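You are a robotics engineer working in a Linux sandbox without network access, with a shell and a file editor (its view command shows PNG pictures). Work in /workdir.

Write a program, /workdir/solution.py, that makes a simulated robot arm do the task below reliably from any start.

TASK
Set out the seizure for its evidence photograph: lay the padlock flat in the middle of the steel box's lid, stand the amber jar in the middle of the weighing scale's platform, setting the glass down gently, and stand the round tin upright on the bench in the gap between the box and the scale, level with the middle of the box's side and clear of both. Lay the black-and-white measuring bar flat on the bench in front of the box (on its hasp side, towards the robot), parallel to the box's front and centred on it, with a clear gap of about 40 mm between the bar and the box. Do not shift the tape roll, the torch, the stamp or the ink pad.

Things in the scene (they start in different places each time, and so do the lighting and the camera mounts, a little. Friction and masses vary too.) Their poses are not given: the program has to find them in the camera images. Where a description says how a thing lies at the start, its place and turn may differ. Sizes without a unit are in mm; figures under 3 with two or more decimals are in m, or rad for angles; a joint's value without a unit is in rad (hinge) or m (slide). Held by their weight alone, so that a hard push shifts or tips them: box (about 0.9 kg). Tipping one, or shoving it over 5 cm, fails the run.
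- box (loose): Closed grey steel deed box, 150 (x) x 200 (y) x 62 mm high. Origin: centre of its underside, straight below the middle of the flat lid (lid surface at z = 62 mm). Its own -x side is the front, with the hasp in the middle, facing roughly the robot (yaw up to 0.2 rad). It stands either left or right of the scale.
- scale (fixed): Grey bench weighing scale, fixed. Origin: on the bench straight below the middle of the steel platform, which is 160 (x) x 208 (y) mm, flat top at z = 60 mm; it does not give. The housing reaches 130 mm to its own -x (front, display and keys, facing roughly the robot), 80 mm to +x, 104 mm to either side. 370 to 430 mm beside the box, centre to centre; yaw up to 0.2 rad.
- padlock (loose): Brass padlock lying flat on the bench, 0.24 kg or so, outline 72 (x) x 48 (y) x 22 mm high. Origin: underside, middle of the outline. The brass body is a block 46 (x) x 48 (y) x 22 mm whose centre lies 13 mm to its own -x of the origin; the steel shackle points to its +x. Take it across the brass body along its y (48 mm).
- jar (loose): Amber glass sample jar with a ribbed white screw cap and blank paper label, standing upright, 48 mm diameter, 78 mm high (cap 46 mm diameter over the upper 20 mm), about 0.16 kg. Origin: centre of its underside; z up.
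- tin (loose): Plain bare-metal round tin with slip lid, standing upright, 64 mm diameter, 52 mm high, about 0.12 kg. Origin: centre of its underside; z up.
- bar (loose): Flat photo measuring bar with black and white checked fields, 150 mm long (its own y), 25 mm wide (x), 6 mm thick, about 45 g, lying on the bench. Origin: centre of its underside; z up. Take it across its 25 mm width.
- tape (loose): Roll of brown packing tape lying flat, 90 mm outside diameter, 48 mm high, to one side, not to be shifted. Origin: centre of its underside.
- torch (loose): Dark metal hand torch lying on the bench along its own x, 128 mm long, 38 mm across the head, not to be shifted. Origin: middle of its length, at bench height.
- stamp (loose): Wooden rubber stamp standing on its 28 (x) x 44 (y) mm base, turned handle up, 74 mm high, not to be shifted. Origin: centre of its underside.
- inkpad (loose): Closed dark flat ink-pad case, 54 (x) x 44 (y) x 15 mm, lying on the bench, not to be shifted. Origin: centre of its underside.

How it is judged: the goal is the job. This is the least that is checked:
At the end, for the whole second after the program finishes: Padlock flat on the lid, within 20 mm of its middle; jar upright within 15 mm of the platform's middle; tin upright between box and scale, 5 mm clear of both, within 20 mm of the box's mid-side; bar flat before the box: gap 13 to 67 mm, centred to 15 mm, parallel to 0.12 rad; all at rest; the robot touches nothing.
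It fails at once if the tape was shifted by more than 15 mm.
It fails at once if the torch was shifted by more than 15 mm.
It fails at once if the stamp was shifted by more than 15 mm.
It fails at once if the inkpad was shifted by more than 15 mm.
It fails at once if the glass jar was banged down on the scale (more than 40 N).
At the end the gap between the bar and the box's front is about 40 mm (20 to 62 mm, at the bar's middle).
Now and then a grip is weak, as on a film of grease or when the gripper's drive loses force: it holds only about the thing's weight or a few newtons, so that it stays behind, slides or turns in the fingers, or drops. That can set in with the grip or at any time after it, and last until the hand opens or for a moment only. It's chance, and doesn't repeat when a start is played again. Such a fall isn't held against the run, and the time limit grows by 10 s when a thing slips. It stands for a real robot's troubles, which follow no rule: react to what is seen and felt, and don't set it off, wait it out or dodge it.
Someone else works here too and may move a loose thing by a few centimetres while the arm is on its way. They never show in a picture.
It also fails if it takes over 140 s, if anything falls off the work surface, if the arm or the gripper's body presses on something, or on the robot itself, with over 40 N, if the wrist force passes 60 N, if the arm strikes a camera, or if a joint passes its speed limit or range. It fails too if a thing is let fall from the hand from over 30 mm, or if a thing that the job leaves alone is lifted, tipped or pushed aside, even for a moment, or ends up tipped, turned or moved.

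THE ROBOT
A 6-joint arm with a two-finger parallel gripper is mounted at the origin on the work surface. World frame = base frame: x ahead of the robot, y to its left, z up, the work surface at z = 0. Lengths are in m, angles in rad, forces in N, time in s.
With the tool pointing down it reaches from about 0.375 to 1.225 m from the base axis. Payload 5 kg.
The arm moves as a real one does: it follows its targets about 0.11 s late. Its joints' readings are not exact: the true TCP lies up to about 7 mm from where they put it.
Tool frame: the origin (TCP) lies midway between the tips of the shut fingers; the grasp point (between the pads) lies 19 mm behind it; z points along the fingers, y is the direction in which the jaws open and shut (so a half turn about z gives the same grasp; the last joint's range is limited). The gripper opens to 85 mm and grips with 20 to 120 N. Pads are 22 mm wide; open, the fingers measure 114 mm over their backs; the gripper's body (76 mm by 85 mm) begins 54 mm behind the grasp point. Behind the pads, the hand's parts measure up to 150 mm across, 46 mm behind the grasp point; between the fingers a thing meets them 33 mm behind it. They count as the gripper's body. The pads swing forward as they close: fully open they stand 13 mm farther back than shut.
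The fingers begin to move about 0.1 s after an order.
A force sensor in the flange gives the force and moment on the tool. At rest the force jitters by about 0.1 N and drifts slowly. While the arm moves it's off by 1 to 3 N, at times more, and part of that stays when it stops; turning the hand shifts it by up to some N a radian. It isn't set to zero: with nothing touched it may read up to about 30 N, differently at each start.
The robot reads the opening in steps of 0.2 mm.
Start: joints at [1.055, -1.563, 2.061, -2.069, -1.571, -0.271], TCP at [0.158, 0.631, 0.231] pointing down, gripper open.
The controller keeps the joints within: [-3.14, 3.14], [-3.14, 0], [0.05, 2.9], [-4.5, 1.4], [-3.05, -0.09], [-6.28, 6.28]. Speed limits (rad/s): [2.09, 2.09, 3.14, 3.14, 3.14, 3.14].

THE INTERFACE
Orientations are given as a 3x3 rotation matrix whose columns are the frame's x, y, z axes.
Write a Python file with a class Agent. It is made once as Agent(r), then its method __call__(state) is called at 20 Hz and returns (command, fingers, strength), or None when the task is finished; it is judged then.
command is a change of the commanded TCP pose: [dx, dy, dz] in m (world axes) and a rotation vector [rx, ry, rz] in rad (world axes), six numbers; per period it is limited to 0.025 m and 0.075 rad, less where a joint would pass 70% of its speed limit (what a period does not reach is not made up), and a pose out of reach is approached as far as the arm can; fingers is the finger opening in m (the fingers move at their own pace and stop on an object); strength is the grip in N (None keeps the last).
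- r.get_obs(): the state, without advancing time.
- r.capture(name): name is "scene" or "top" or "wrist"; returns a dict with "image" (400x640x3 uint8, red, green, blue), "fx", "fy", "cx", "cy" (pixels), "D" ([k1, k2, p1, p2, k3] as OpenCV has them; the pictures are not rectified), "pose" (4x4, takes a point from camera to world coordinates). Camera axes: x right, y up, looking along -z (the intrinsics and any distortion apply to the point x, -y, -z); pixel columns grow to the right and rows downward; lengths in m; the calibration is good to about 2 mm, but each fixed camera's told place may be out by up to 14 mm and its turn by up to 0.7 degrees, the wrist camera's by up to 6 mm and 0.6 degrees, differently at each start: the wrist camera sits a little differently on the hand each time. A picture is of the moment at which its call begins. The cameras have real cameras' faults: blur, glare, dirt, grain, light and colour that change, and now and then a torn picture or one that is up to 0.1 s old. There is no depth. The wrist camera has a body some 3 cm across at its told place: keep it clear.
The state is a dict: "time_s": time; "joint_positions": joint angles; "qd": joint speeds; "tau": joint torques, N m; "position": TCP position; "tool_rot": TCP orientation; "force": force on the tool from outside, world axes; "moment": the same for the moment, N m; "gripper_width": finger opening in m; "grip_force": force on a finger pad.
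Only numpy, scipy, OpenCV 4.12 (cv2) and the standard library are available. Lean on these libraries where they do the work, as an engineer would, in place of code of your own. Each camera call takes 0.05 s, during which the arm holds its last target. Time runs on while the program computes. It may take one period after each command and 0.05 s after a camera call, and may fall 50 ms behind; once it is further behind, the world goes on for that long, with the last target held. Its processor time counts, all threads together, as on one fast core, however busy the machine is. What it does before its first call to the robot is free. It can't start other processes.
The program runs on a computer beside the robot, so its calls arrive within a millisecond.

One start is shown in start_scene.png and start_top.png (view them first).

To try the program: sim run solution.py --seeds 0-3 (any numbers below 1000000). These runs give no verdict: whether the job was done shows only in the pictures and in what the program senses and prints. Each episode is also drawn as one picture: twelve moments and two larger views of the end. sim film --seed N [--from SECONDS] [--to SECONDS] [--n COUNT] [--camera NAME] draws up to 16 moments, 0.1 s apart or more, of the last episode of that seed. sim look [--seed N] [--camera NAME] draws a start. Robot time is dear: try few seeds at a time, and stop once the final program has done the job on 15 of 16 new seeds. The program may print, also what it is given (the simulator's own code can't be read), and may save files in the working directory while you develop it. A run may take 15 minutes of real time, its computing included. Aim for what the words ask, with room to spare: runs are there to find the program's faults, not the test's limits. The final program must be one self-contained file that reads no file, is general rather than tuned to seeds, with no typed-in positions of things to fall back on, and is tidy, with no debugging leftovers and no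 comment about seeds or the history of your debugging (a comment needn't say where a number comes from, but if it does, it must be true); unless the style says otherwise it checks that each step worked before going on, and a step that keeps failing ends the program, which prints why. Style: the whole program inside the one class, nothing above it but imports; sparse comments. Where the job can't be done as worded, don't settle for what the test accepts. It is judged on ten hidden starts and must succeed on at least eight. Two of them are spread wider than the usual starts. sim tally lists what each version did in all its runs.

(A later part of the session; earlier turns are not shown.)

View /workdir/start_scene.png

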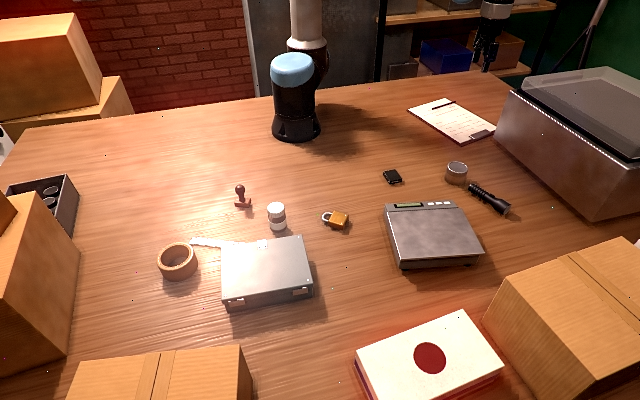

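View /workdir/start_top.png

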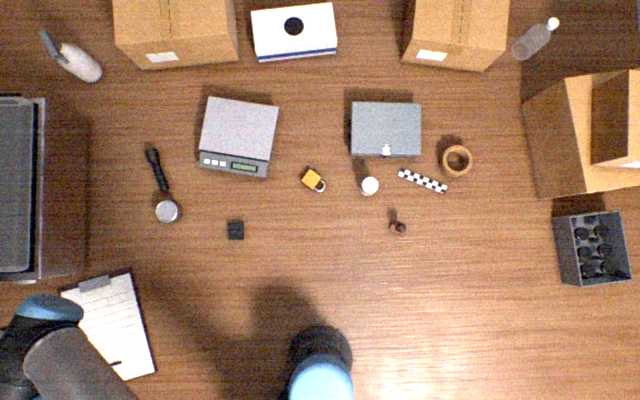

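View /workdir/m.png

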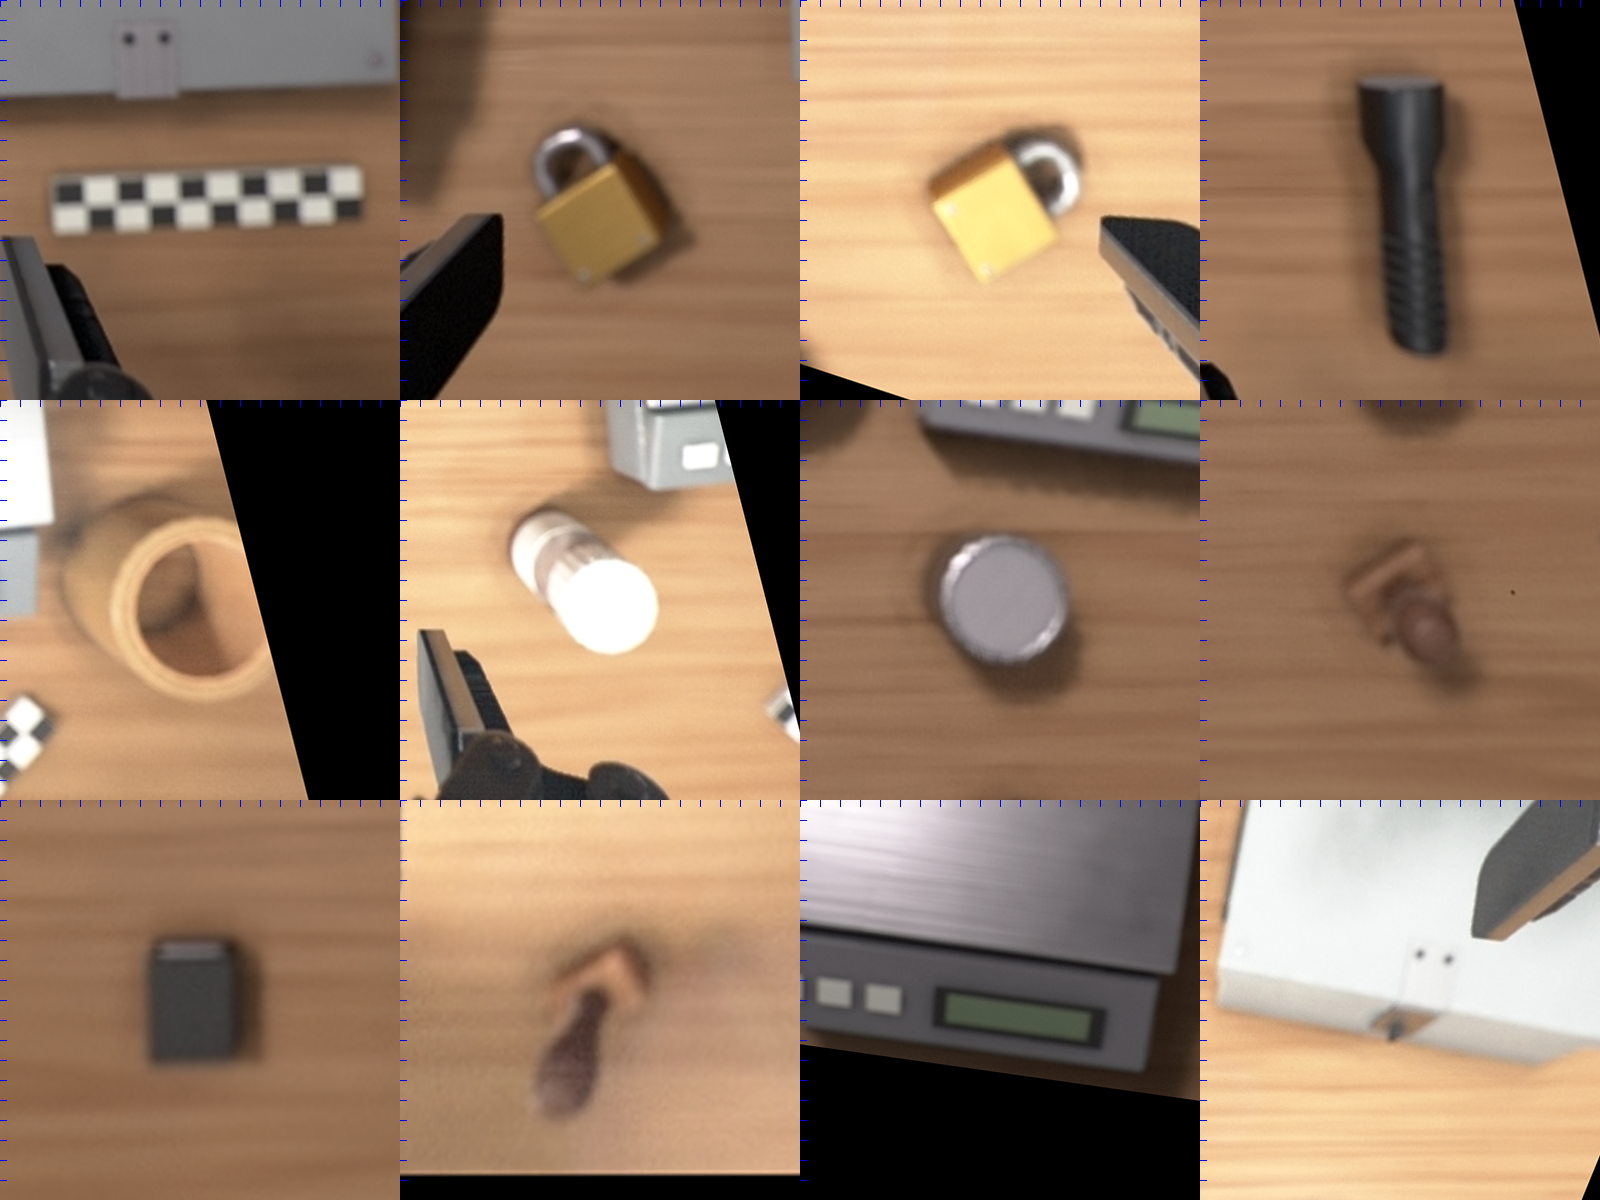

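```bash
cd /workdir; cat > dev/fk.py <<'E'
import pickle,numpy as np
from scipy.optimize import least_squares
np.set_printoptions(precision=5,suppress=True,linewidth=150)
v,log=pickle.load(open('data/c2_8373.pkl','rb'))
def fk(q,P):
    T=np.diag([-1.,-1,1,1])
    for th,d,a,al in zip(q,[P[0],0,0,P[3],P[4],P[5]],[0,P[1],P[2],0,0,0],[np.pi/2,0,0,np.pi/2,-np.pi/2,0]):
        c,s,ca,sa=np.cos(th),np.sin(th),np.cos(al),np.sin(al)
        T=T@np.array([[c,-s*ca,s*sa,a*c],[s,c*ca,-c*sa,a*s],[0,sa,ca,d],[0,0,0,1]])
    return T
P=[.1807,-.6127,-.57155,.17415,.11985,.29]
r=least_squares(lambda P:np.concatenate([fk(s['joint_positions'],P)[:3,3]-s['position'] for s,_,_ in log[::5]]),P)
print(r.x,np.abs(r.fun).max()); s=log[100][0]; print(fk(s['joint_positions'],r.x)[:3,:3].T@s['tool_rot'])
for s,p,R in log[95:160]: print(round(s['time_s'],2),(s['position']-p)*1000,s['force'].round(2),s['moment'].round(3),np.abs(s['qd']).max().round(4))
for s,p,R in log[-17:]: print(s['time_s'],s['gripper_width'],s['grip_force'])
E
python3 dev/fk.py
```

```text
[ 0.181   -0.613   -0.571    0.174    0.12     0.28995] 3.182454300088011e-13
[[ 0.  1.  0.]
 [-1.  0. -0.]
 [-0. -0.  1.]]
5.2 [ 0.24305 36.16447  0.09198] [ 13.86   9.75 -28.38] [ 0.227 -0.406 -0.108] 0.5625
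5.25 [ 0.32062 37.24021  0.07643] [ 13.3    7.36 -25.88] [ 0.102 -0.398 -0.1  ] 0.5887
5.3 [ 0.37572 37.56831  0.03902] [ 15.     9.72 -27.84] [ 0.096 -0.434 -0.108] 0.5912
5.35 [ 0.39048 37.66227  0.0607 ] [ 14.08  10.14 -25.13] [ 0.068 -0.41  -0.1  ] 0.5831
5.4 [ 0.39001 37.67758  0.06599] [ 12.23  11.21 -28.98] [ 0.043 -0.395 -0.101] 0.5705
5.45 [ 0.38733 37.6806   0.07666] [ 12.8   10.41 -26.05] [ 0.082 -0.407 -0.104] 0.5589
5.5 [ 0.38443 37.67787  0.08123] [ 12.17   9.23 -26.68] [ 0.062 -0.414 -0.107] 0.5425
5.55 [ 0.37703 37.67022  0.09034] [ 13.53  11.28 -24.33] [ 0.096 -0.406 -0.104] 0.5279
5.6 [ 0.37713 37.67565  0.09189] [ 13.26  10.81 -25.86] [ 0.093 -0.405 -0.103] 0.5142
5.65 [ 0.37302 35.05718  0.10221] [ 12.5    9.37 -25.5 ] [-0.048 -0.404 -0.108] 0.4909
5.7 [ 0.33522 30.71486  0.07334] [ 13.94   8.35 -25.94] [-0.123 -0.43  -0.11 ] 0.4349
5.75 [ 0.26704 25.63741  0.02574] [ 14.06   7.67 -26.02] [-0.156 -0.414 -0.105] 0.3685
5.8 [ 0.18827 20.32358 -0.03131] [ 14.01   8.23 -26.38] [-0.176 -0.388 -0.096] 0.2997
5.85 [ 0.11562 14.94041 -0.07687] [ 13.95   8.08 -27.16] [-0.173 -0.419 -0.095] 0.2267
5.9 [ 0.05298  9.55315 -0.07058] [ 13.16   6.6  -25.59] [-0.204 -0.381 -0.102] 0.1612
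5.95 [ 0.00531  4.16437 -0.07709] [ 14.82   8.28 -26.41] [-0.186 -0.417 -0.104] 0.0949
6.0 [-0.01737  1.39216 -0.1284 ] [ 14.47   9.97 -26.37] [-0.071 -0.408 -0.103] 0.0408
6.05 [-0.02745  0.36314 -0.13045] [ 13.37  10.03 -26.73] [ 0.014 -0.393 -0.109] 0.0139
6.1 [-0.02164  0.04532 -0.08547] [ 13.64  11.03 -26.99] [ 0.061 -0.404 -0.104] 0.0052
6.15 [-0.01333 -0.02338 -0.04859] [ 13.86  10.59 -27.32] [ 0.066 -0.404 -0.104] 0.0024
6.2 [-0.01195 -0.02519 -0.02652] [ 13.75  10.78 -27.11] [ 0.072 -0.414 -0.106] 0.0018
6.25 [-0.00717 -0.02209 -0.01458] [ 13.59  10.73 -27.2 ] [ 0.077 -0.409 -0.1  ] 0.002
6.3 [-0.00298 -0.00998 -0.00528] [ 13.59  10.65 -27.27] [ 0.078 -0.417 -0.112] 0.0022
6.4 [ 0.39185 -0.63445  2.67157] [ 13.68  10.36 -26.85] [ 0.052 -0.417 -0.102] 0.0165
6.45 [ 1.12954 -1.6925   7.22249] [ 13.72  10.37 -25.65] [ 0.029 -0.437 -0.105] 0.0762
6.5 [ 1.90075 -3.00482 12.42683] [ 12.78   9.09 -25.12] [-0.009 -0.425 -0.107] 0.1582
6.55 [ 2.74674 -4.3802  17.92882] [ 12.5    8.34 -24.92] [ 0.002 -0.427 -0.103] 0.253
6.6 [ 3.59514 -5.75668 23.44811] [ 13.46   8.15 -24.81] [-0.036 -0.442 -0.112] 0.349
6.65 [ 4.4419  -7.11815 28.91562] [ 15.24   8.7  -25.02] [-0.013 -0.448 -0.109] 0.4496
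6.7 [ 5.30039 -8.48453 34.37384] [ 16.27   9.11 -23.5 ] [ 0.008 -0.445 -0.104] 0.5521
6.75 [ 5.77852 -9.21896 37.15275] [ 14.1    8.85 -24.81] [ 0.014 -0.431 -0.106] 0.6451
6.8 [ 5.91113 -9.43826 38.0345 ] [ 13.05   9.01 -26.62] [ 0.04  -0.398 -0.107] 0.6939
6.85 [ 5.89749 -9.45289 38.18692] [ 15.6    9.43 -24.4 ] [ 0.06  -0.415 -0.101] 0.7229
6.9 [ 5.87834 -9.43236 38.09729] [ 12.69   9.25 -23.2 ] [ 0.055 -0.404 -0.113] 0.7416
6.95 [ 5.47023 -8.77278 35.43617] [ 12.92   9.63 -25.81] [ 0.055 -0.393 -0.101] 0.7403
7.0 [ 4.68809 -7.59239 30.90173] [ 13.44  10.13 -27.12] [ 0.085 -0.382 -0.105] 0.6862
7.05 [ 3.7692  -6.21577 25.65753] [ 13.39   9.08 -26.88] [ 0.104 -0.374 -0.109] 0.6074
7.1 [ 2.84209 -4.80296 20.21248] [ 13.75  10.8  -26.87] [ 0.117 -0.372 -0.107] 0.5069
7.15 [ 1.96155 -3.41888 14.76886] [ 13.98  10.43 -26.44] [ 0.083 -0.382 -0.112] 0.4009
7.2 [ 1.09253 -2.06291  9.38627] [ 13.18  10.68 -27.9 ] [ 0.125 -0.389 -0.106] 0.2912
7.25 [ 0.26467 -0.72171  3.89466] [ 13.24   9.96 -29.37] [ 0.069 -0.382 -0.116] 0.173
7.3 [-0.12088 -0.06516  1.12843] [ 13.55   9.28 -27.86] [ 0.056 -0.384 -0.114] 0.0773
7.35 [-0.19498  0.12374  0.15254] [ 13.94   9.55 -26.51] [ 0.036 -0.404 -0.105] 0.0324
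7.4 [-0.1241   0.10161 -0.05797] [ 13.71   9.2  -26.31] [ 0.028 -0.411 -0.108] 0.0133
7.45 [-0.06289  0.0561  -0.06605] [ 13.95   9.1  -26.46] [ 0.016 -0.414 -0.106] 0.0036
7.5 [-0.02568  0.02822 -0.04182] [ 13.97   9.   -26.44] [ 0.032 -0.421 -0.108] 0.002
7.55 [-0.00779  0.01481 -0.01939] [ 13.9    9.4  -26.33] [ 0.037 -0.417 -0.105] 0.0022
7.6 [-0.00384  0.01772 -0.0153 ] [ 13.94   9.29 -26.49] [ 0.026 -0.426 -0.101] 0.0017
7.7 [ 0.54161 -2.67418  0.00513] [ 14.08   8.69 -26.68] [-0.053 -0.432 -0.111] 0.0086
7.75 [ 1.45173 -7.14431  0.02489] [ 13.89   8.26 -26.66] [-0.155 -0.464 -0.112] 0.0436
7.8 [  2.51243 -12.33971   0.03781] [ 14.34   8.28 -26.53] [-0.201 -0.453 -0.109] 0.0971
7.85 [  3.55784 -17.70591  -0.04002] [ 14.89   7.73 -26.39] [-0.207 -0.47  -0.116] 0.1555
7.9 [  4.72661 -23.21785   0.00877] [ 14.2    8.83 -25.94] [-0.22  -0.475 -0.102] 0.2195
7.95 [  5.89444 -28.72275   0.04079] [ 13.2    8.09 -25.82] [-0.216 -0.437 -0.099] 0.2875
8.0 [  7.06026 -34.17903   0.06068] [ 12.71   7.25 -26.57] [-0.219 -0.449 -0.103] 0.3642
8.05 [  7.73457 -36.97485   0.10125] [ 13.42   9.14 -27.97] [-0.116 -0.439 -0.106] 0.4368
8.1 [  7.98925 -37.97611   0.09313] [ 14.05   9.1  -25.95] [-0.022 -0.425 -0.104] 0.4835
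8.15 [  8.07359 -38.27386   0.0925 ] [ 12.09   7.78 -27.  ] [-0.009 -0.423 -0.11 ] 0.5186
8.2 [  8.10429 -38.32754   0.08888] [ 12.05  10.21 -25.96] [ 0.041 -0.405 -0.101] 0.5415
8.25 [  8.11797 -38.34013   0.09443] [ 14.09   8.14 -26.64] [ 0.026 -0.397 -0.101] 0.5681
8.3 [  8.13317 -38.3275    0.09644] [ 14.79   8.82 -26.76] [ 0.038 -0.409 -0.106] 0.5926
8.35 [  7.59832 -35.64986   0.09325] [ 12.23   8.12 -25.83] [ 0.124 -0.404 -0.114] 0.6045
8.4 [  6.64369 -31.22827   0.06549] [ 13.35  10.24 -25.21] [ 0.238 -0.369 -0.108] 0.5706
8.45 [  5.51008 -26.09205   0.03427] [ 11.95  11.02 -26.  ] [ 0.285 -0.376 -0.117] 0.5112
8.5 [  4.4132  -20.75527   0.1042 ] [ 13.56  11.7  -26.72] [ 0.3   -0.377 -0.109] 0.4308
14.2 0.084994 0.0
14.35 0.084994 0.0
14.4 0.084994 0.0
14.45 0.079352 0.0
14.5 0.0728 0.0
14.55 0.065884 0.0
14.6 0.058604 0.0
14.65 0.051142 0.0
14.7 0.043498 0.0
14.75 0.035672 0.0
14.8 0.030212 0.0
14.85 0.03003 0.0
14.9 0.03003 0.0
14.95 0.03003 0.0
15.0 0.03003 0.0
15.05 0.03003 0.0
15.1 0.03003 0.0
```

```bash
cd /workdir; cat > dev/collect2.py <<'E'
exec(open('/workdir/dev/collect.py').read())
def run(s):
    for n in ['top','top','top','scene']: s.snap(n)
    h=np.pi/2
    for p,y in [((0.47,0.40,0.37),h),((0.52,0.12,0.37),h),((0.56,0.0,0.37),0.),((0.52,-0.12,0.37),-h),((0.47,-0.40,0.37),-h)]:
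        yield from s.move(p,s.down(y),om=1.45)
        for i in range(3): s.snap()
    pickle.dump(s.views,open(f'data/s_{int(abs(s.log[0][0]["force"][0])*1000)}.pkl','wb'))
Agent.run=run
E
sed -i 's/^        print(s.st\[.time_s.\],s.st\[.position.\]-p.*$//' dev/collect.py
python3 - <<'E'
s=open('/workdir/dev/collect.py').read()+open('/workdir/dev/collect2.py').read().split('\n',1)[1]
open('/workdir/dev/collect2.py','w').write(s)
E
sim run dev/collect2.py --seeds 4-11 | grep -v drawn; ls data
```

```text
seed 4: ran (10.5 s)
  peaks (forces smoothed over 0.04 s; joint_speed as a share of its limit): {'wrist_N': 1.77, 'joint_speed': 0.39}
seed 5: ran (10.5 s)
  peaks (forces smoothed over 0.04 s; joint_speed as a share of its limit): {'wrist_N': 1.78, 'joint_speed': 0.39}
seed 6: ran (10.5 s)
  peaks (forces smoothed over 0.04 s; joint_speed as a share of its limit): {'wrist_N': 1.78, 'joint_speed': 0.39}
seed 7: ran (10.5 s)
  peaks (forces smoothed over 0.04 s; joint_speed as a share of its limit): {'wrist_N': 1.78, 'joint_speed': 0.39}
seed 8: ran (10.5 s)
  peaks (forces smoothed over 0.04 s; joint_speed as a share of its limit): {'wrist_N': 1.77, 'joint_speed': 0.39}
seed 9: ran (10.5 s)
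  peaks (forces smoothed over 0.04 s; joint_speed as a share of its limit): {'wrist_N': 1.78, 'joint_speed': 0.39}
seed 10: ran (10.5 s)
  peaks (forces smoothed over 0.04 s; joint_speed as a share of its limit): {'wrist_N': 1.78, 'joint_speed': 0.39}
seed 11: ran (10.5 s)
  peaks (forces smoothed over 0.04 s; joint_speed as a share of its limit): {'wrist_N': 1.78, 'joint_speed': 0.39}
8 run
c0_2278.pkl
c1_628.pkl
c2_8373.pkl
c3_7525.pkl
s_12417.pkl
s_18895.pkl
s_3503.pkl
s_392.pkl
s_4459.pkl
s_5449.pkl
s_8141.pkl
s_8211.pkl
```

```bash
cd /workdir; cat > dev/percep.py <<'E'
import cv2
import numpy as np
from scipy import fft
from scipy.optimize import least_squares
from scipy.spatial.transform import Rotation


class Agent:
    # Outline of each thing: half length, half width, corner radius, height, x of the outline's centre.
    SHAPES = {
        "scale": (0.105, 0.104, 0.0, 0.060, -0.025),
        "box": (0.075, 0.100, 0.0, 0.062, 0.0),
        "bar": (0.0125, 0.075, 0.0, 0.006, 0.0),
        "padlock": (0.036, 0.024, 0.0, 0.022, 0.0),
        "torch": (0.064, 0.019, 0.0, 0.038, 0.0),
        "tape": (0.045, 0.045, 0.045, 0.048, 0.0),
        "jar": (0.024, 0.024, 0.024, 0.078, 0.0),
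        "tin": (0.032, 0.032, 0.032, 0.052, 0.0),
        "inkpad": (0.027, 0.022, 0.0, 0.015, 0.0),
        "stamp": (0.024, 0.024, 0.024, 0.074, 0.0),
    }
    LIGHT, GREY, YELLOW, EDGE = range(4)

    def __init__(self, r):
        self.r = r
        self.models = self.make_models()
        self.mount = {"wrist": np.zeros(6), "top": np.zeros(6)}
        self.joint_error = np.zeros(6)
        self.poses = {}

    # ---- geometry ----

    @staticmethod
    def turn(xy, yaw):
        c, s = np.cos(yaw), np.sin(yaw)
        return np.asarray(xy) @ np.array([[c, s], [-s, c]])

    @staticmethod
    def flange(q):
        """TCP pose for the given joint angles."""
        pose = np.diag([-1.0, -1, 1, 1])
        links = [(0.181, 0, 1), (0, -0.613, 0), (0, -0.571, 0), (0.174, 0, 1), (0.12, 0, -1), (0.29, 0, 0)]
        for angle, (d, a, t) in zip(q - [0, 0, 0, 0, 0, -np.pi / 2], links):
            c, s, u = np.cos(angle), np.sin(angle), 1 - abs(t)
            pose = pose @ np.array([[c, -s * u, s * t, a * c], [s, c * u, -c * t, a * s], [0, t, u, d], [0, 0, 0, 1]])
        return pose

    def outside(self, name, xy, pose=None):
        """Signed distance of points from a thing's outline, in plan."""
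        hx, hy, radius, _, shift = self.SHAPES[name]
        pose = self.poses[name] if pose is None else pose
        d = np.abs(self.turn(xy - pose[:2], -pose[3]) - [shift, 0]) - [hx - radius, hy - radius]
        return np.linalg.norm(np.maximum(d, 0), axis=-1) + np.minimum(d.max(axis=-1), 0) - radius

    @staticmethod
    def swing(opening):
        """How far the fingertips stand behind the TCP."""
        return 0.0572 - np.sqrt(0.0575 ** 2 - (opening / 2 - 0.0057) ** 2)

    def finger(self, opening):
        """Corners of the +y finger's cross-sections, from the tip to the knuckle, in the tool frame."""
        y, s = opening / 2, self.swing(opening)
        sections = [(0.011, y, y + 0.009, s), (0.011, y, y + 0.015, s + 0.036),
                    (0.018, y, y + 0.033, s + 0.048), (0.019, 0.0, 0.072, 0.098)]
        return np.array([[(-x, a, -d), (x, a, -d), (x, b, -d), (-x, b, -d)] for x, a, b, d in sections])

    # ---- vision ----

    def make_models(self):
        """Templates as layers (feature, height, points, weights); edge weights carry twice the normal's angle."""
        def line(a, b):
            a, b = complex(*a), complex(*b)
            n = max(2, int(abs(b - a) / 0.002))
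            return a + (b - a) * (np.arange(n) + 0.5) / n, np.full(n, -((b - a) / abs(b - a)) ** 2)

        def arc(radius, x=0.0, half=np.pi):
            n = int(half * radius / 0.001)
            u = np.exp(1j * half * (2 * (np.arange(n) + 0.5) / n - 1))
            return x + radius * u, u ** 2

        def join(*parts):
            return tuple(np.concatenate(p) for p in zip(*parts))

        def rect(hx, hy, x=0.0, y=0.0):
            c = [(x - hx, y - hy), (x + hx, y - hy), (x + hx, y + hy), (x - hx, y + hy)]
            return join(*[line(c[i - 1], c[i]) for i in range(4)])

        def edge(weight, z, *parts):
            points, normals = join(*parts)
            return self.EDGE, z, points, weight * normals.conj() / len(points)

        def patch(feature, weight, z, hx, hy, radius=0.0, x=0.0, y=0.0, rim=0.012):
            step = 0.001 if hx * hy < 0.002 else 0.002
            u, v = np.meshgrid(*[np.arange(-round((h + rim) / step), round((h + rim) / step) + 1) * step
                                 for h in (hx, hy)])
            a, b = abs(u) - hx + radius, abs(v) - hy + radius
            d = np.hypot(np.maximum(a, 0), np.maximum(b, 0)) + np.minimum(np.maximum(a, b), 0) - radius
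            inner, outer = d < 0, (d > 0.002) & (d < rim)
            weights = weight * (inner / inner.sum() - outer / max(outer.sum(), 1))
            return feature, z, (u + x + 1j * (v + y)).ravel(), weights.ravel()

        u, v = (g.ravel() for g in np.meshgrid(np.arange(-0.012, 0.0125, 0.001), np.arange(-0.0745, 0.075, 0.001)))
        checks = np.sign(np.round(u, 4)) * np.sign(np.sin(v * np.pi / 0.015))
        shackle = [arc(r, 0.017, np.pi / 2) for r in (0.019, 0.011)]
        return {
            "scale": [edge(0.8, 0.060, rect(0.080, 0.104)), patch(self.GREY, 0.3, 0.060, 0.080, 0.104),
                      patch(self.YELLOW, 0.4, 0.040, 0.008, 0.036, x=-0.106, y=-0.040)],
            "box": [edge(0.8, 0.062, rect(0.075, 0.100)), patch(self.GREY, 0.4, 0.062, 0.075, 0.100)],
            "bar": [(self.LIGHT, 0.006, u + 1j * v, self.SIGN * checks / len(u)), edge(0.4, 0.006, rect(0.0125, 0.075))],
            "padlock": [edge(0.6, 0.022, rect(0.023, 0.024, -0.013)), edge(0.3, 0.012, *shackle),
                        patch(self.YELLOW, 0.5, 0.020, 0.023, 0.024, x=-0.013),
                        (self.GREY, 0.013, arc(0.015, 0.017, np.pi / 2)[0], np.full(23, 0.2 / 23))],
            "torch": [patch(self.LIGHT, -0.6, 0.019, 0.064, 0.014), patch(self.GREY, 0.3, 0.019, 0.064, 0.014),
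                      edge(0.4, 0.019, rect(0.064, 0.015))],
            "tape": [edge(1.4, 0.048, arc(0.045), arc(0.034)), edge(0.3, 0.0, arc(0.045))],
            "jar": [edge(0.6, 0.078, arc(0.023)), edge(0.2, 0.058, arc(0.023)), edge(0.2, 0.002, arc(0.024)),
                    patch(self.GREY, 0.3, 0.078, 0.023, 0.023, 0.023), patch(self.LIGHT, 0.4, 0.078, 0.023, 0.023, 0.023)],
            "tin": [edge(0.8, 0.052, arc(0.0315)), edge(0.2, 0.0, arc(0.0315)),
                    patch(self.GREY, 0.6, 0.052, 0.032, 0.032, 0.032)],
            "inkpad": [edge(0.6, 0.015, rect(0.027, 0.022)), patch(self.LIGHT, -0.5, 0.015, 0.027, 0.022),
                       patch(self.GREY, 0.3, 0.015, 0.027, 0.022)],
            "stamp": [edge(0.5, 0.060, arc(0.014)), patch(self.LIGHT, -0.7, 0.060, 0.013, 0.013, 0.013),
                      patch(self.LIGHT, -0.5, 0.035, 0.008, 0.008, 0.008, rim=0.03)],
        }
    SIGN = 1

    def look(self, camera="wrist"):
        """A view: the median of three pictures as light, grey and yellow relative to the bench, and a validity mask."""
        shots = [self.r.capture(camera) for _ in range(3)]
        state, shot = self.r.get_obs(), shots[-1]
        a, b, c = (s["image"] for s in shots)
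        image = np.maximum(np.minimum(a, b), np.minimum(np.maximum(a, b), c))
        K = np.array([[shot["fx"], 0, shot["cx"]], [0, shot["fy"], shot["cy"]], [0, 0, 1]])
        image = cv2.GaussianBlur(cv2.undistort(image, K, shot["D"]).astype(np.float32), (0, 0), 0.7)
        red, green, blue = cv2.split(cv2.log(image + 12))
        light, warm, yellow = (red + green + blue) / 3, red - blue, 2 * green - red - blue
        sample = np.stack([f[::8, ::8].ravel() for f in (light, warm, yellow)])
        bench = np.median(sample[:, sample[1] >= 0.6 * np.percentile(sample[1], 92)], axis=1)
        valid = np.zeros(light.shape, np.float32)
        valid[4:-4, 4:-4] = 1
        view = {"camera": camera, "K": K @ np.diag([1, -1, -1]), "pose": shot["pose"], "q": state["joint_positions"], "rgb": image}
        if camera == "wrist":
            view["pose"] = np.linalg.inv(self.flange(view["q"])) @ shot["pose"]
            to_image = view["K"] @ np.linalg.inv(self.mounted(view))[:3]
            for side in (1, -1):
                sections = self.project(to_image, self.finger(state["gripper_width"]) * [1, side, 1])
                for pair in zip(sections, sections[1:]):
                    hull = cv2.convexHull(np.vstack(pair).astype(np.int32))
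                    cv2.fillConvexPoly(valid, hull, 0)
                    cv2.polylines(valid, [hull], True, 0, 20 if self.mount[camera].any() else 40)
        view["features"] = cv2.merge([np.clip(light - bench[0], -1.2, 1.2).astype(np.float32),
                                      np.clip(1 - warm / float(max(bench[1], 0.15)), -0.2, 1),
                                      np.clip((yellow - float(bench[2])) / 0.4, -0.3, 1), valid])
        return view

    def mounted(self, view):
        error = np.eye(4)
        error[:3, 3] = self.mount[view["camera"]][:3]
        error[:3, :3] = Rotation.from_rotvec(self.mount[view["camera"]][3:]).as_matrix()
        return view["pose"] @ error

    def projection(self, view):
        pose = self.mounted(view)
        if view["camera"] == "wrist":
            pose = self.flange(view["q"] + self.joint_error) @ pose
        return view["K"] @ np.linalg.inv(pose)[:3]

    @staticmethod
    def project(matrix, points):
        h = points @ matrix[:, :3].T + matrix[:, 3]
        return h[..., :2] / h[..., 2:]

    def plan_view(self, views, feature, origin, shape, res, z):
        """One feature on the level plane z, averaged over the views; axis 0 runs along x."""
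        plane = np.array([[0, res, origin[0]], [res, 0, origin[1]], [0, 0, z], [0, 0, 1]])
        total, seen = np.zeros(shape, np.complex64), np.zeros(shape, np.float32)
        for view in views:
            flat = cv2.warpPerspective(view["features"], self.projection(view) @ plane, tuple(shape[::-1]),
                                       flags=cv2.INTER_LINEAR | cv2.WARP_INVERSE_MAP)
            valid = cv2.erode(flat[..., 3], np.ones((5, 5)))
            if feature == self.EDGE:
                gx, gy = (cv2.split(cv2.Sobel(flat, -1, *d, scale=0.125))[:3] for d in ((0, 1), (1, 0)))
                field = sum((a + 1j * b) ** 2 for a, b in zip(gx, gy)) * valid
                peak = cv2.dilate(np.abs(field), np.ones((2 * round(0.003 / res) + 1,) * 2))
                total += field / (peak + (0.15 * res / np.hypot(2.5 * res, 0.005)) ** 2)
            else:
                total += flat[..., feature] * valid
            seen += valid
        return total / np.maximum(seen, 1 if len(views) < 3 else 1.5)

    def match(self, name, views, centre, span, res, yaws, allowed=None):
        """Best template score and pose (x, y, z, yaw) within +-span of centre, at centre's height."""
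        layers = self.models[name]
        span = np.broadcast_to(span, 2)
        extent = max(np.abs(points).max() for _, _, points, _ in layers)
        shape = np.array([fft.next_fast_len(int(2 * (s + extent) / res) + 2) for s in span])
        origin = centre[:2] - shape // 2 * res
        spectra = [fft.fft2(self.plan_view(views, f, origin, shape, res, centre[2] + z)) for f, z, _, _ in layers]
        grid = np.moveaxis(np.indices(shape), 0, -1) * res + origin
        barred = (np.abs(grid - centre[:2]) > span).any(axis=-1)
        if allowed is not None:
            barred |= ~allowed(grid)
        best = (-np.inf, None)
        for yaw in yaws:
            total = 0
            for spectrum, (feature, _, points, weights) in zip(spectra, layers):
                cells = points * -np.exp(1j * yaw) / res
                kernel = np.zeros(shape, np.complex64)
                phase = np.exp(-2j * yaw) if feature == self.EDGE else 1
                np.add.at(kernel, (np.rint(cells.real).astype(int), np.rint(cells.imag).astype(int)),
                          (weights * phase).astype(np.complex64))
                total = total + spectrum * fft.fft2(kernel)
            score = fft.ifft2(total).real
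            score[barred] = -9
            cell = np.unravel_index(score.argmax(), shape)
            if score[cell] > best[0]:
                best = (float(score[cell]), np.r_[grid[cell], centre[2], yaw])
        return best

    # Yaws to search: half the range and the step.
    YAWS = {"scale": (0.4, 0.06), "box": (0.4, 0.06), "bar": (np.pi / 2, 0.08), "padlock": (np.pi, 0.2),
            "torch": (np.pi / 2, 0.15), "inkpad": (np.pi / 2, 0.26)}

    def find(self, name, views, centre, span, allowed=None):
        half, step = self.YAWS.get(name, (0, 1))
        yaws = np.arange(-(half // step), half // step + 1) * step
        _, pose = self.match(name, views, centre, span, 0.003, yaws, allowed)
        yaws = pose[3] + (np.linspace(-step, step, 11) * 0.8 if half else np.zeros(1))
        return self.match(name, views, pose, 0.005, 0.001, yaws)

    def edge_points(self, name, pose, view):
        """Where a view shows the rim of the box's lid or the scale's platform: rim points, pixels, image normals."""
        _, z, points, _ = self.models[name][0]
        rim = np.c_[points.real, points.imag, np.full(len(points), z)]
        matrix = self.projection(view)
        pixels, ahead = (self.project(matrix, self.to_world(pose, rim[i::8][:len(rim) // 8])) for i in (3, 4))
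        normals = (ahead - pixels)[:, ::-1] * [1, -1]
        normals /= np.linalg.norm(normals, axis=1, keepdims=True)
        steps = np.arange(-4, 4.1, 0.25)
        scan = (pixels[:, None] + steps[:, None] * normals[:, None]).astype(np.float32)
        profile = cv2.remap(view["features"], scan, None, cv2.INTER_LINEAR)
        slope = np.linalg.norm(profile[:, 6:, :3] - profile[:, :-6, :3], axis=2)
        peak = slope.argmax(axis=1)
        good = (profile[..., 3].min(axis=1) > 0.99) & (peak > 0) & (peak < slope.shape[1] - 1) & (slope.max(axis=1) > 0.08)
        found = pixels + steps[peak + 3, None] * normals
        return rim[3::8][:len(pixels)][good], found[good], normals[good]

    def to_world(self, pose, points):
        return np.c_[self.turn(points[:, :2], pose[3]), points[:, 2]] + pose[:3]

    def calibrate(self, views):
        """Fit camera mounts and joint offsets so that all views agree on the box and the scale."""
        names = ("scale", "box")
        prior = np.r_[[0.003] * 3, [0.005] * 3, [0.007] * 3, [0.006] * 3, [0.002] * 4, [1] * 6]
        start = np.r_[np.zeros(16), np.concatenate([self.poses[n][[0, 1, 3]] for n in names])]

        def residuals(x):
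            p = start + x * prior
            self.mount = {"wrist": p[:6], "top": p[6:12]}
            self.joint_error = np.r_[0, p[12:16], 0]
            self.poses.update(scale=np.insert(p[16:19], 2, 0), box=np.insert(p[19:], 2, 0))
            matrices = [self.projection(v) for v in views]
            misses = np.concatenate([((self.project(matrices[i], self.to_world(self.poses[n], rim)) - at) * normal).sum(1)
                                     for i, n, rim, at, normal in seen])
            return np.r_[misses / (1 + (misses / scale) ** 2) ** 0.35, x]

        seen = []
        for i, view in enumerate(views):
            for n in names:
                score, pose = self.match(n, [view], self.poses[n], 0.025, 0.0025, self.poses[n][3] + np.array([-0.02, 0, 0.02]))
                if score > 0.5:
                    seen.append((i, n, *self.edge_points(n, pose, view)))
        x = np.zeros(len(prior))
        for scale in (2.0, 1.0):
            fit = least_squares(residuals, x, method="lm", max_nfev=200, ftol=1e-4)
            x = fit.x
            self.res = residuals(x)[:-len(x)]
            seen = [(i, n, *self.edge_points(n, self.poses[n], v)) for i, v in enumerate(views) for n in names]

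    def survey(self, views):
        self.scores = {}
        for name, (hx, hy, *_) in self.SHAPES.items():
            def free(xy):
                clear = np.linalg.norm(xy, axis=-1) > 0.25
                for other in self.poses:
                    clear &= self.outside(other, xy) > min(hx, hy) - 0.005
                return clear
            big = name in ("scale", "box")
            centre, span = ([0.63, 0, 0], (0.17, 0.42)) if big else ([0.44, 0, 0], (0.34, 0.58))
            self.scores[name], self.poses[name] = self.find(name, views, np.array(centre), span, free)
            if name == "box":
                self.calibrate(views)
E
cat > dev/offline.py <<'E'
import sys,glob,pickle,time,numpy as np,cv2,importlib
sys.path[:0]=['dev','.']
cv2.setNumThreads(1)
np.set_printoptions(precision=3,suppress=True,linewidth=170)
mod=importlib.import_module(sys.argv[1])
class R:
    def feed(s,l): s.l=list(l)
    def capture(s,n):
        s.c=s.l.pop(0); return s.c
    def get_obs(s): return s.c['st']
def load(f):
    d=pickle.load(open(f,'rb'))
    if isinstance(d,tuple): v=d[0]; return [v[0:3]]+[[v[i]]*3 for i in range(6,10)]
    return [d[0:3]]+[d[i:i+3] for i in range(4,19,3)]
def draw(a,v):
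    im=v['rgb'].astype(np.uint8)[...,::-1].copy(); M=a.projection(v)
    im[v['features'][...,3]<.5]//=2
    for n,p in a.poses.items():
        for f,z,pts,w in a.models[n]:
            if f==3:
                for u in a.project(M,a.to_world(p,np.c_[pts.real,pts.imag,0*pts.real+z]))[::2]:
                    if abs(u).max()<2000: cv2.circle(im,tuple(int(round(k)) for k in u),0,(255,0,0))
        u=a.project(M,p[None,:3])[0]; cv2.putText(im,n,(int(u[0])+15,int(u[1])),0,.4,(0,0,255))
    return im
if __name__=='__main__':
  out=[]
  for f in sorted(glob.glob('data/[cs]*.pkl')):
    r=R(); a=mod.Agent(r); views=[]; t=time.process_time()
    for g in load(f):
        r.feed(g); views.append(a.look(g[0]['name']))
    t1=time.process_time(); a.survey(views); t2=time.process_time()
    print(f,'t',round(t1-t,2),round(t2-t1,2),{k:round(v,2) for k,v in a.scores.items()})
    print('   ',a.mount['wrist']*1000,a.mount['top']*1000,a.joint_error*1000,len(a.res),a.res.std().round(2))
    out.append([draw(a,v) for v in views])
  cv2.imwrite('m.png',np.vstack([np.hstack([o[0] for o in out[i:i+3]]) for i in range(0,12,3)]))
  for i,o in enumerate(out):
    while len(o)<6: o.append(o[0]*0)
    cv2.imwrite(f'pics/o{i}.png',np.vstack([np.hstack(o[:3]),np.hstack(o[3:])]))
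E
python3 - <<'E'
import sys;sys.path.insert(0,'dev')
import percep,pickle,numpy as np
v,log=pickle.load(open('data/c2_8373.pkl','rb'));s=log[100][0]
print(percep.Agent.flange(s['joint_positions']),s['tool_rot'],s['position'])
E
OMP_NUM_THREADS=1 python3 dev/offline.py percep
```

```text
[[-9.99999995e-01 -4.19551672e-05  8.74518382e-05  5.80387338e-01]
 [-4.19601251e-05  9.99999998e-01 -5.66912564e-05 -1.49819406e-01]
 [-8.74494595e-05 -5.66949256e-05 -9.99999995e-01  3.80026665e-01]
 [ 0.00000000e+00  0.00000000e+00  0.00000000e+00  1.00000000e+00]] [[ 9.99999995e-01  4.19551672e-05  8.74518382e-05]
 [ 4.19601251e-05 -9.99999998e-01 -5.66912564e-05]
 [ 8.74494595e-05  5.66949256e-05 -9.99999995e-01]] [ 0.58038733 -0.1498194   0.38007666]
data/c0_2278.pkl t 0.11 3.08 {'scale': 0.58, 'box': 0.49, 'bar': 0.22, 'padlock': 0.88, 'torch': 0.45, 'tape': 0.68, 'jar': 0.54, 'tin': 0.99, 'inkpad': 0.54, 'stamp': 0.48}
    [ 0.954 -1.642 -2.149 -3.154 -3.429 -2.718] [  6.672   5.385 -17.074   1.441   0.942  -0.997] [ 0.     0.774  3.173  2.289 -0.018  0.   ] 189 0.47
data/c1_628.pkl t 0.08 2.78 {'scale': 0.56, 'box': 0.41, 'bar': 0.34, 'padlock': 0.94, 'torch': 0.6, 'tape': 0.65, 'jar': 0.88, 'tin': 0.85, 'inkpad': 0.64, 'stamp': 0.72}
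    [-1.442  0.57   1.082 -1.33   1.352  6.071] [ 1.502 -0.947  3.481 -0.718 -2.625 11.511] [ 0.    -0.399 -2.329 -1.74  -2.041  0.   ] 186 0.62
data/c2_8373.pkl t 0.08 3.17 {'scale': 0.66, 'box': 0.57, 'bar': 0.27, 'padlock': 0.94, 'torch': 0.59, 'tape': 0.94, 'jar': 0.81, 'tin': 0.98, 'inkpad': 0.63, 'stamp': 0.69}
    [-0.323 -0.474 -4.294 -1.103 -5.307 -4.317] [ -0.936  -3.325 -12.298  -5.729  -0.493   4.836] [ 0.     1.805  7.184  5.183 -3.423  0.   ] 257 0.45
data/c3_7525.pkl t 0.07 3.39 {'scale': 0.59, 'box': 0.44, 'bar': 0.34, 'padlock': 0.92, 'torch': 0.66, 'tape': 0.79, 'jar': 0.84, 'tin': 1.05, 'inkpad': 0.61, 'stamp': 0.49}
    [-0.193 -0.796 -2.926 -6.243 -1.552  1.068] [-6.148  0.109 11.822  1.707  3.802  5.41 ] [ 0.     0.345 -3.17  -2.985  0.858  0.   ] 238 0.6
data/s_12417.pkl t 0.1 3.85 {'scale': 0.54, 'box': 0.51, 'bar': 0.33, 'padlock': 0.88, 'torch': 0.5, 'tape': 0.74, 'jar': 0.62, 'tin': 1.08, 'inkpad': 0.43, 'stamp': 0.72}
    [-2.248  1.626 -0.745  1.132  3.048  6.077] [ -0.225   8.591 -13.037   2.905  -0.178  -0.258] [ 0.     1.051  7.337  5.841 -2.782  0.   ] 319 0.51
data/s_18895.pkl t 0.08 3.46 {'scale': 0.65, 'box': 0.53, 'bar': 0.28, 'padlock': 0.99, 'torch': 0.71, 'tape': 0.56, 'jar': 0.87, 'tin': 0.7, 'inkpad': 0.58, 'stamp': 0.51}
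    [ 0.92  -1.625 -0.01  -1.611 -0.833 -5.504] [  0.01    7.284 -24.467   4.166  -8.144   7.064] [ 0.     1.393  3.059  2.753 -0.956  0.   ] 272 0.64
data/s_3503.pkl t 0.08 3.48 {'scale': 0.56, 'box': 0.52, 'bar': 0.29, 'padlock': 0.97, 'torch': 0.69, 'tape': 0.89, 'jar': 0.9, 'tin': 0.67, 'inkpad': 0.55, 'stamp': 0.65}
    [-1.134 -3.032 -4.982 -8.68  -0.808  2.923] [-3.391  0.556 -7.434 -2.634  1.234  3.104] [ 0.     1.505  5.861  4.278 -2.127  0.   ] 298 0.57
data/s_392.pkl t 0.09 3.69 {'scale': 0.64, 'box': 0.51, 'bar': 0.36, 'padlock': 1.02, 'torch': 0.7, 'tape': 0.87, 'jar': 1.03, 'tin': 1.02, 'inkpad': 0.66, 'stamp': 0.66}
    [ 2.584  1.721 -5.609 -3.094  2.646  9.061] [ -4.767   1.057 -16.553  -2.85    3.108   4.974] [ 0.     1.982  6.064  3.911 -2.676  0.   ] 274 0.47
data/s_4459.pkl t 0.09 3.47 {'scale': 0.57, 'box': 0.53, 'bar': 0.29, 'padlock': 1.06, 'torch': 0.38, 'tape': 0.74, 'jar': 0.69, 'tin': 1.0, 'inkpad': 0.58, 'stamp': 0.65}
    [ 2.905 -0.607 -2.767  3.697  3.53   0.191] [ -2.292   3.844 -32.15    0.552   6.497   2.925] [ 0.     1.577  4.128  3.093 -0.926  0.   ] 247 0.54
data/s_5449.pkl t 0.09 3.16 {'scale': 0.65, 'box': 0.5, 'bar': 0.24, 'padlock': 0.94, 'torch': 0.76, 'tape': 0.8, 'jar': 0.74, 'tin': 0.85, 'inkpad': 0.59, 'stamp': 0.62}
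    [ 8.157  0.706 -1.989 -3.01  -1.239  0.349] [  2.599   8.352 -10.99    3.551   4.831  -1.47 ] [0.    1.57  0.4   0.209 2.043 0.   ] 197 0.69
data/s_8141.pkl t 0.09 3.4 {'scale': 0.69, 'box': 0.53, 'bar': 0.16, 'padlock': 0.8, 'torch': 0.18, 'tape': 0.59, 'jar': 0.72, 'tin': 0.9, 'inkpad': 0.58, 'stamp': 0.39}
    [ -0.087  -0.894  -4.259   0.723   2.999 -11.722] [ -2.946   6.106 -30.84    0.196  -3.217  -4.723] [0.    1.966 3.977 2.727 1.366 0.   ] 194 0.59
data/s_8211.pkl t 0.09 3.45 {'scale': 0.6, 'box': 0.56, 'bar': 0.26, 'padlock': 0.98, 'torch': 0.49, 'tape': 0.79, 'jar': 0.78, 'tin': 0.9, 'inkpad': 0.66, 'stamp': 0.75}
    [-2.986 -1.426 -4.641 -8.482 -1.785 -1.747] [  3.481  -3.062 -13.725  -6.376  -0.324   3.033] [ 0.     2.819  4.94   3.684 -0.669  0.   ] 218 0.51
```

```bash
cd /workdir; sed -i 's/q - \[0, 0, 0, 0, 0, -np.pi \/ 2\]/q - [0, 0, 0, 0, 0, np.pi \/ 2]/; s/SIGN = 1/SIGN = -1/' dev/percep.py; OMP_NUM_THREADS=1 python3 dev/offline.py percep | head -8
```

View /workdir/pics/o7.png

```text
data/c0_2278.pkl t 0.12 3.44 {'scale': 0.58, 'box': 0.49, 'bar': 0.26, 'padlock': 0.88, 'torch': 0.45, 'tape': 0.68, 'jar': 0.54, 'tin': 0.99, 'inkpad': 0.54, 'stamp': 0.48}
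    [ 0.954 -1.642 -2.148 -3.154 -3.429 -2.718] [  6.672   5.385 -17.074   1.441   0.942  -0.997] [ 0.     0.774  3.173  2.289 -0.018  0.   ] 189 0.47
data/c1_628.pkl t 0.08 2.95 {'scale': 0.56, 'box': 0.41, 'bar': 0.4, 'padlock': 0.94, 'torch': 0.6, 'tape': 0.65, 'jar': 0.88, 'tin': 0.85, 'inkpad': 0.64, 'stamp': 0.72}
    [-1.441  0.572  1.082 -1.328  1.361  6.07 ] [ 1.49  -0.949  3.559 -0.688 -2.647 11.503] [ 0.    -0.398 -2.334 -1.744 -2.04   0.   ] 186 0.62
data/c2_8373.pkl t 0.07 2.96 {'scale': 0.66, 'box': 0.57, 'bar': 0.32, 'padlock': 0.94, 'torch': 0.59, 'tape': 0.94, 'jar': 0.81, 'tin': 0.98, 'inkpad': 0.63, 'stamp': 0.69}
    [-0.324 -0.474 -4.294 -1.103 -5.307 -4.317] [ -0.936  -3.325 -12.298  -5.729  -0.493   4.836] [ 0.     1.805  7.184  5.183 -3.423  0.   ] 257 0.45
data/c3_7525.pkl t 0.08 3.1 {'scale': 0.59, 'box': 0.44, 'bar': 0.39, 'padlock': 0.92, 'torch': 0.66, 'tape': 0.79, 'jar': 0.85, 'tin': 1.05, 'inkpad': 0.61, 'stamp': 0.49}
    [-0.197 -0.799 -2.933 -6.22  -1.575  1.036] [-6.143  0.103 11.816  1.703  3.8    5.385] [ 0.     0.344 -3.159 -2.978  0.853  0.   ] 238 0.6
```

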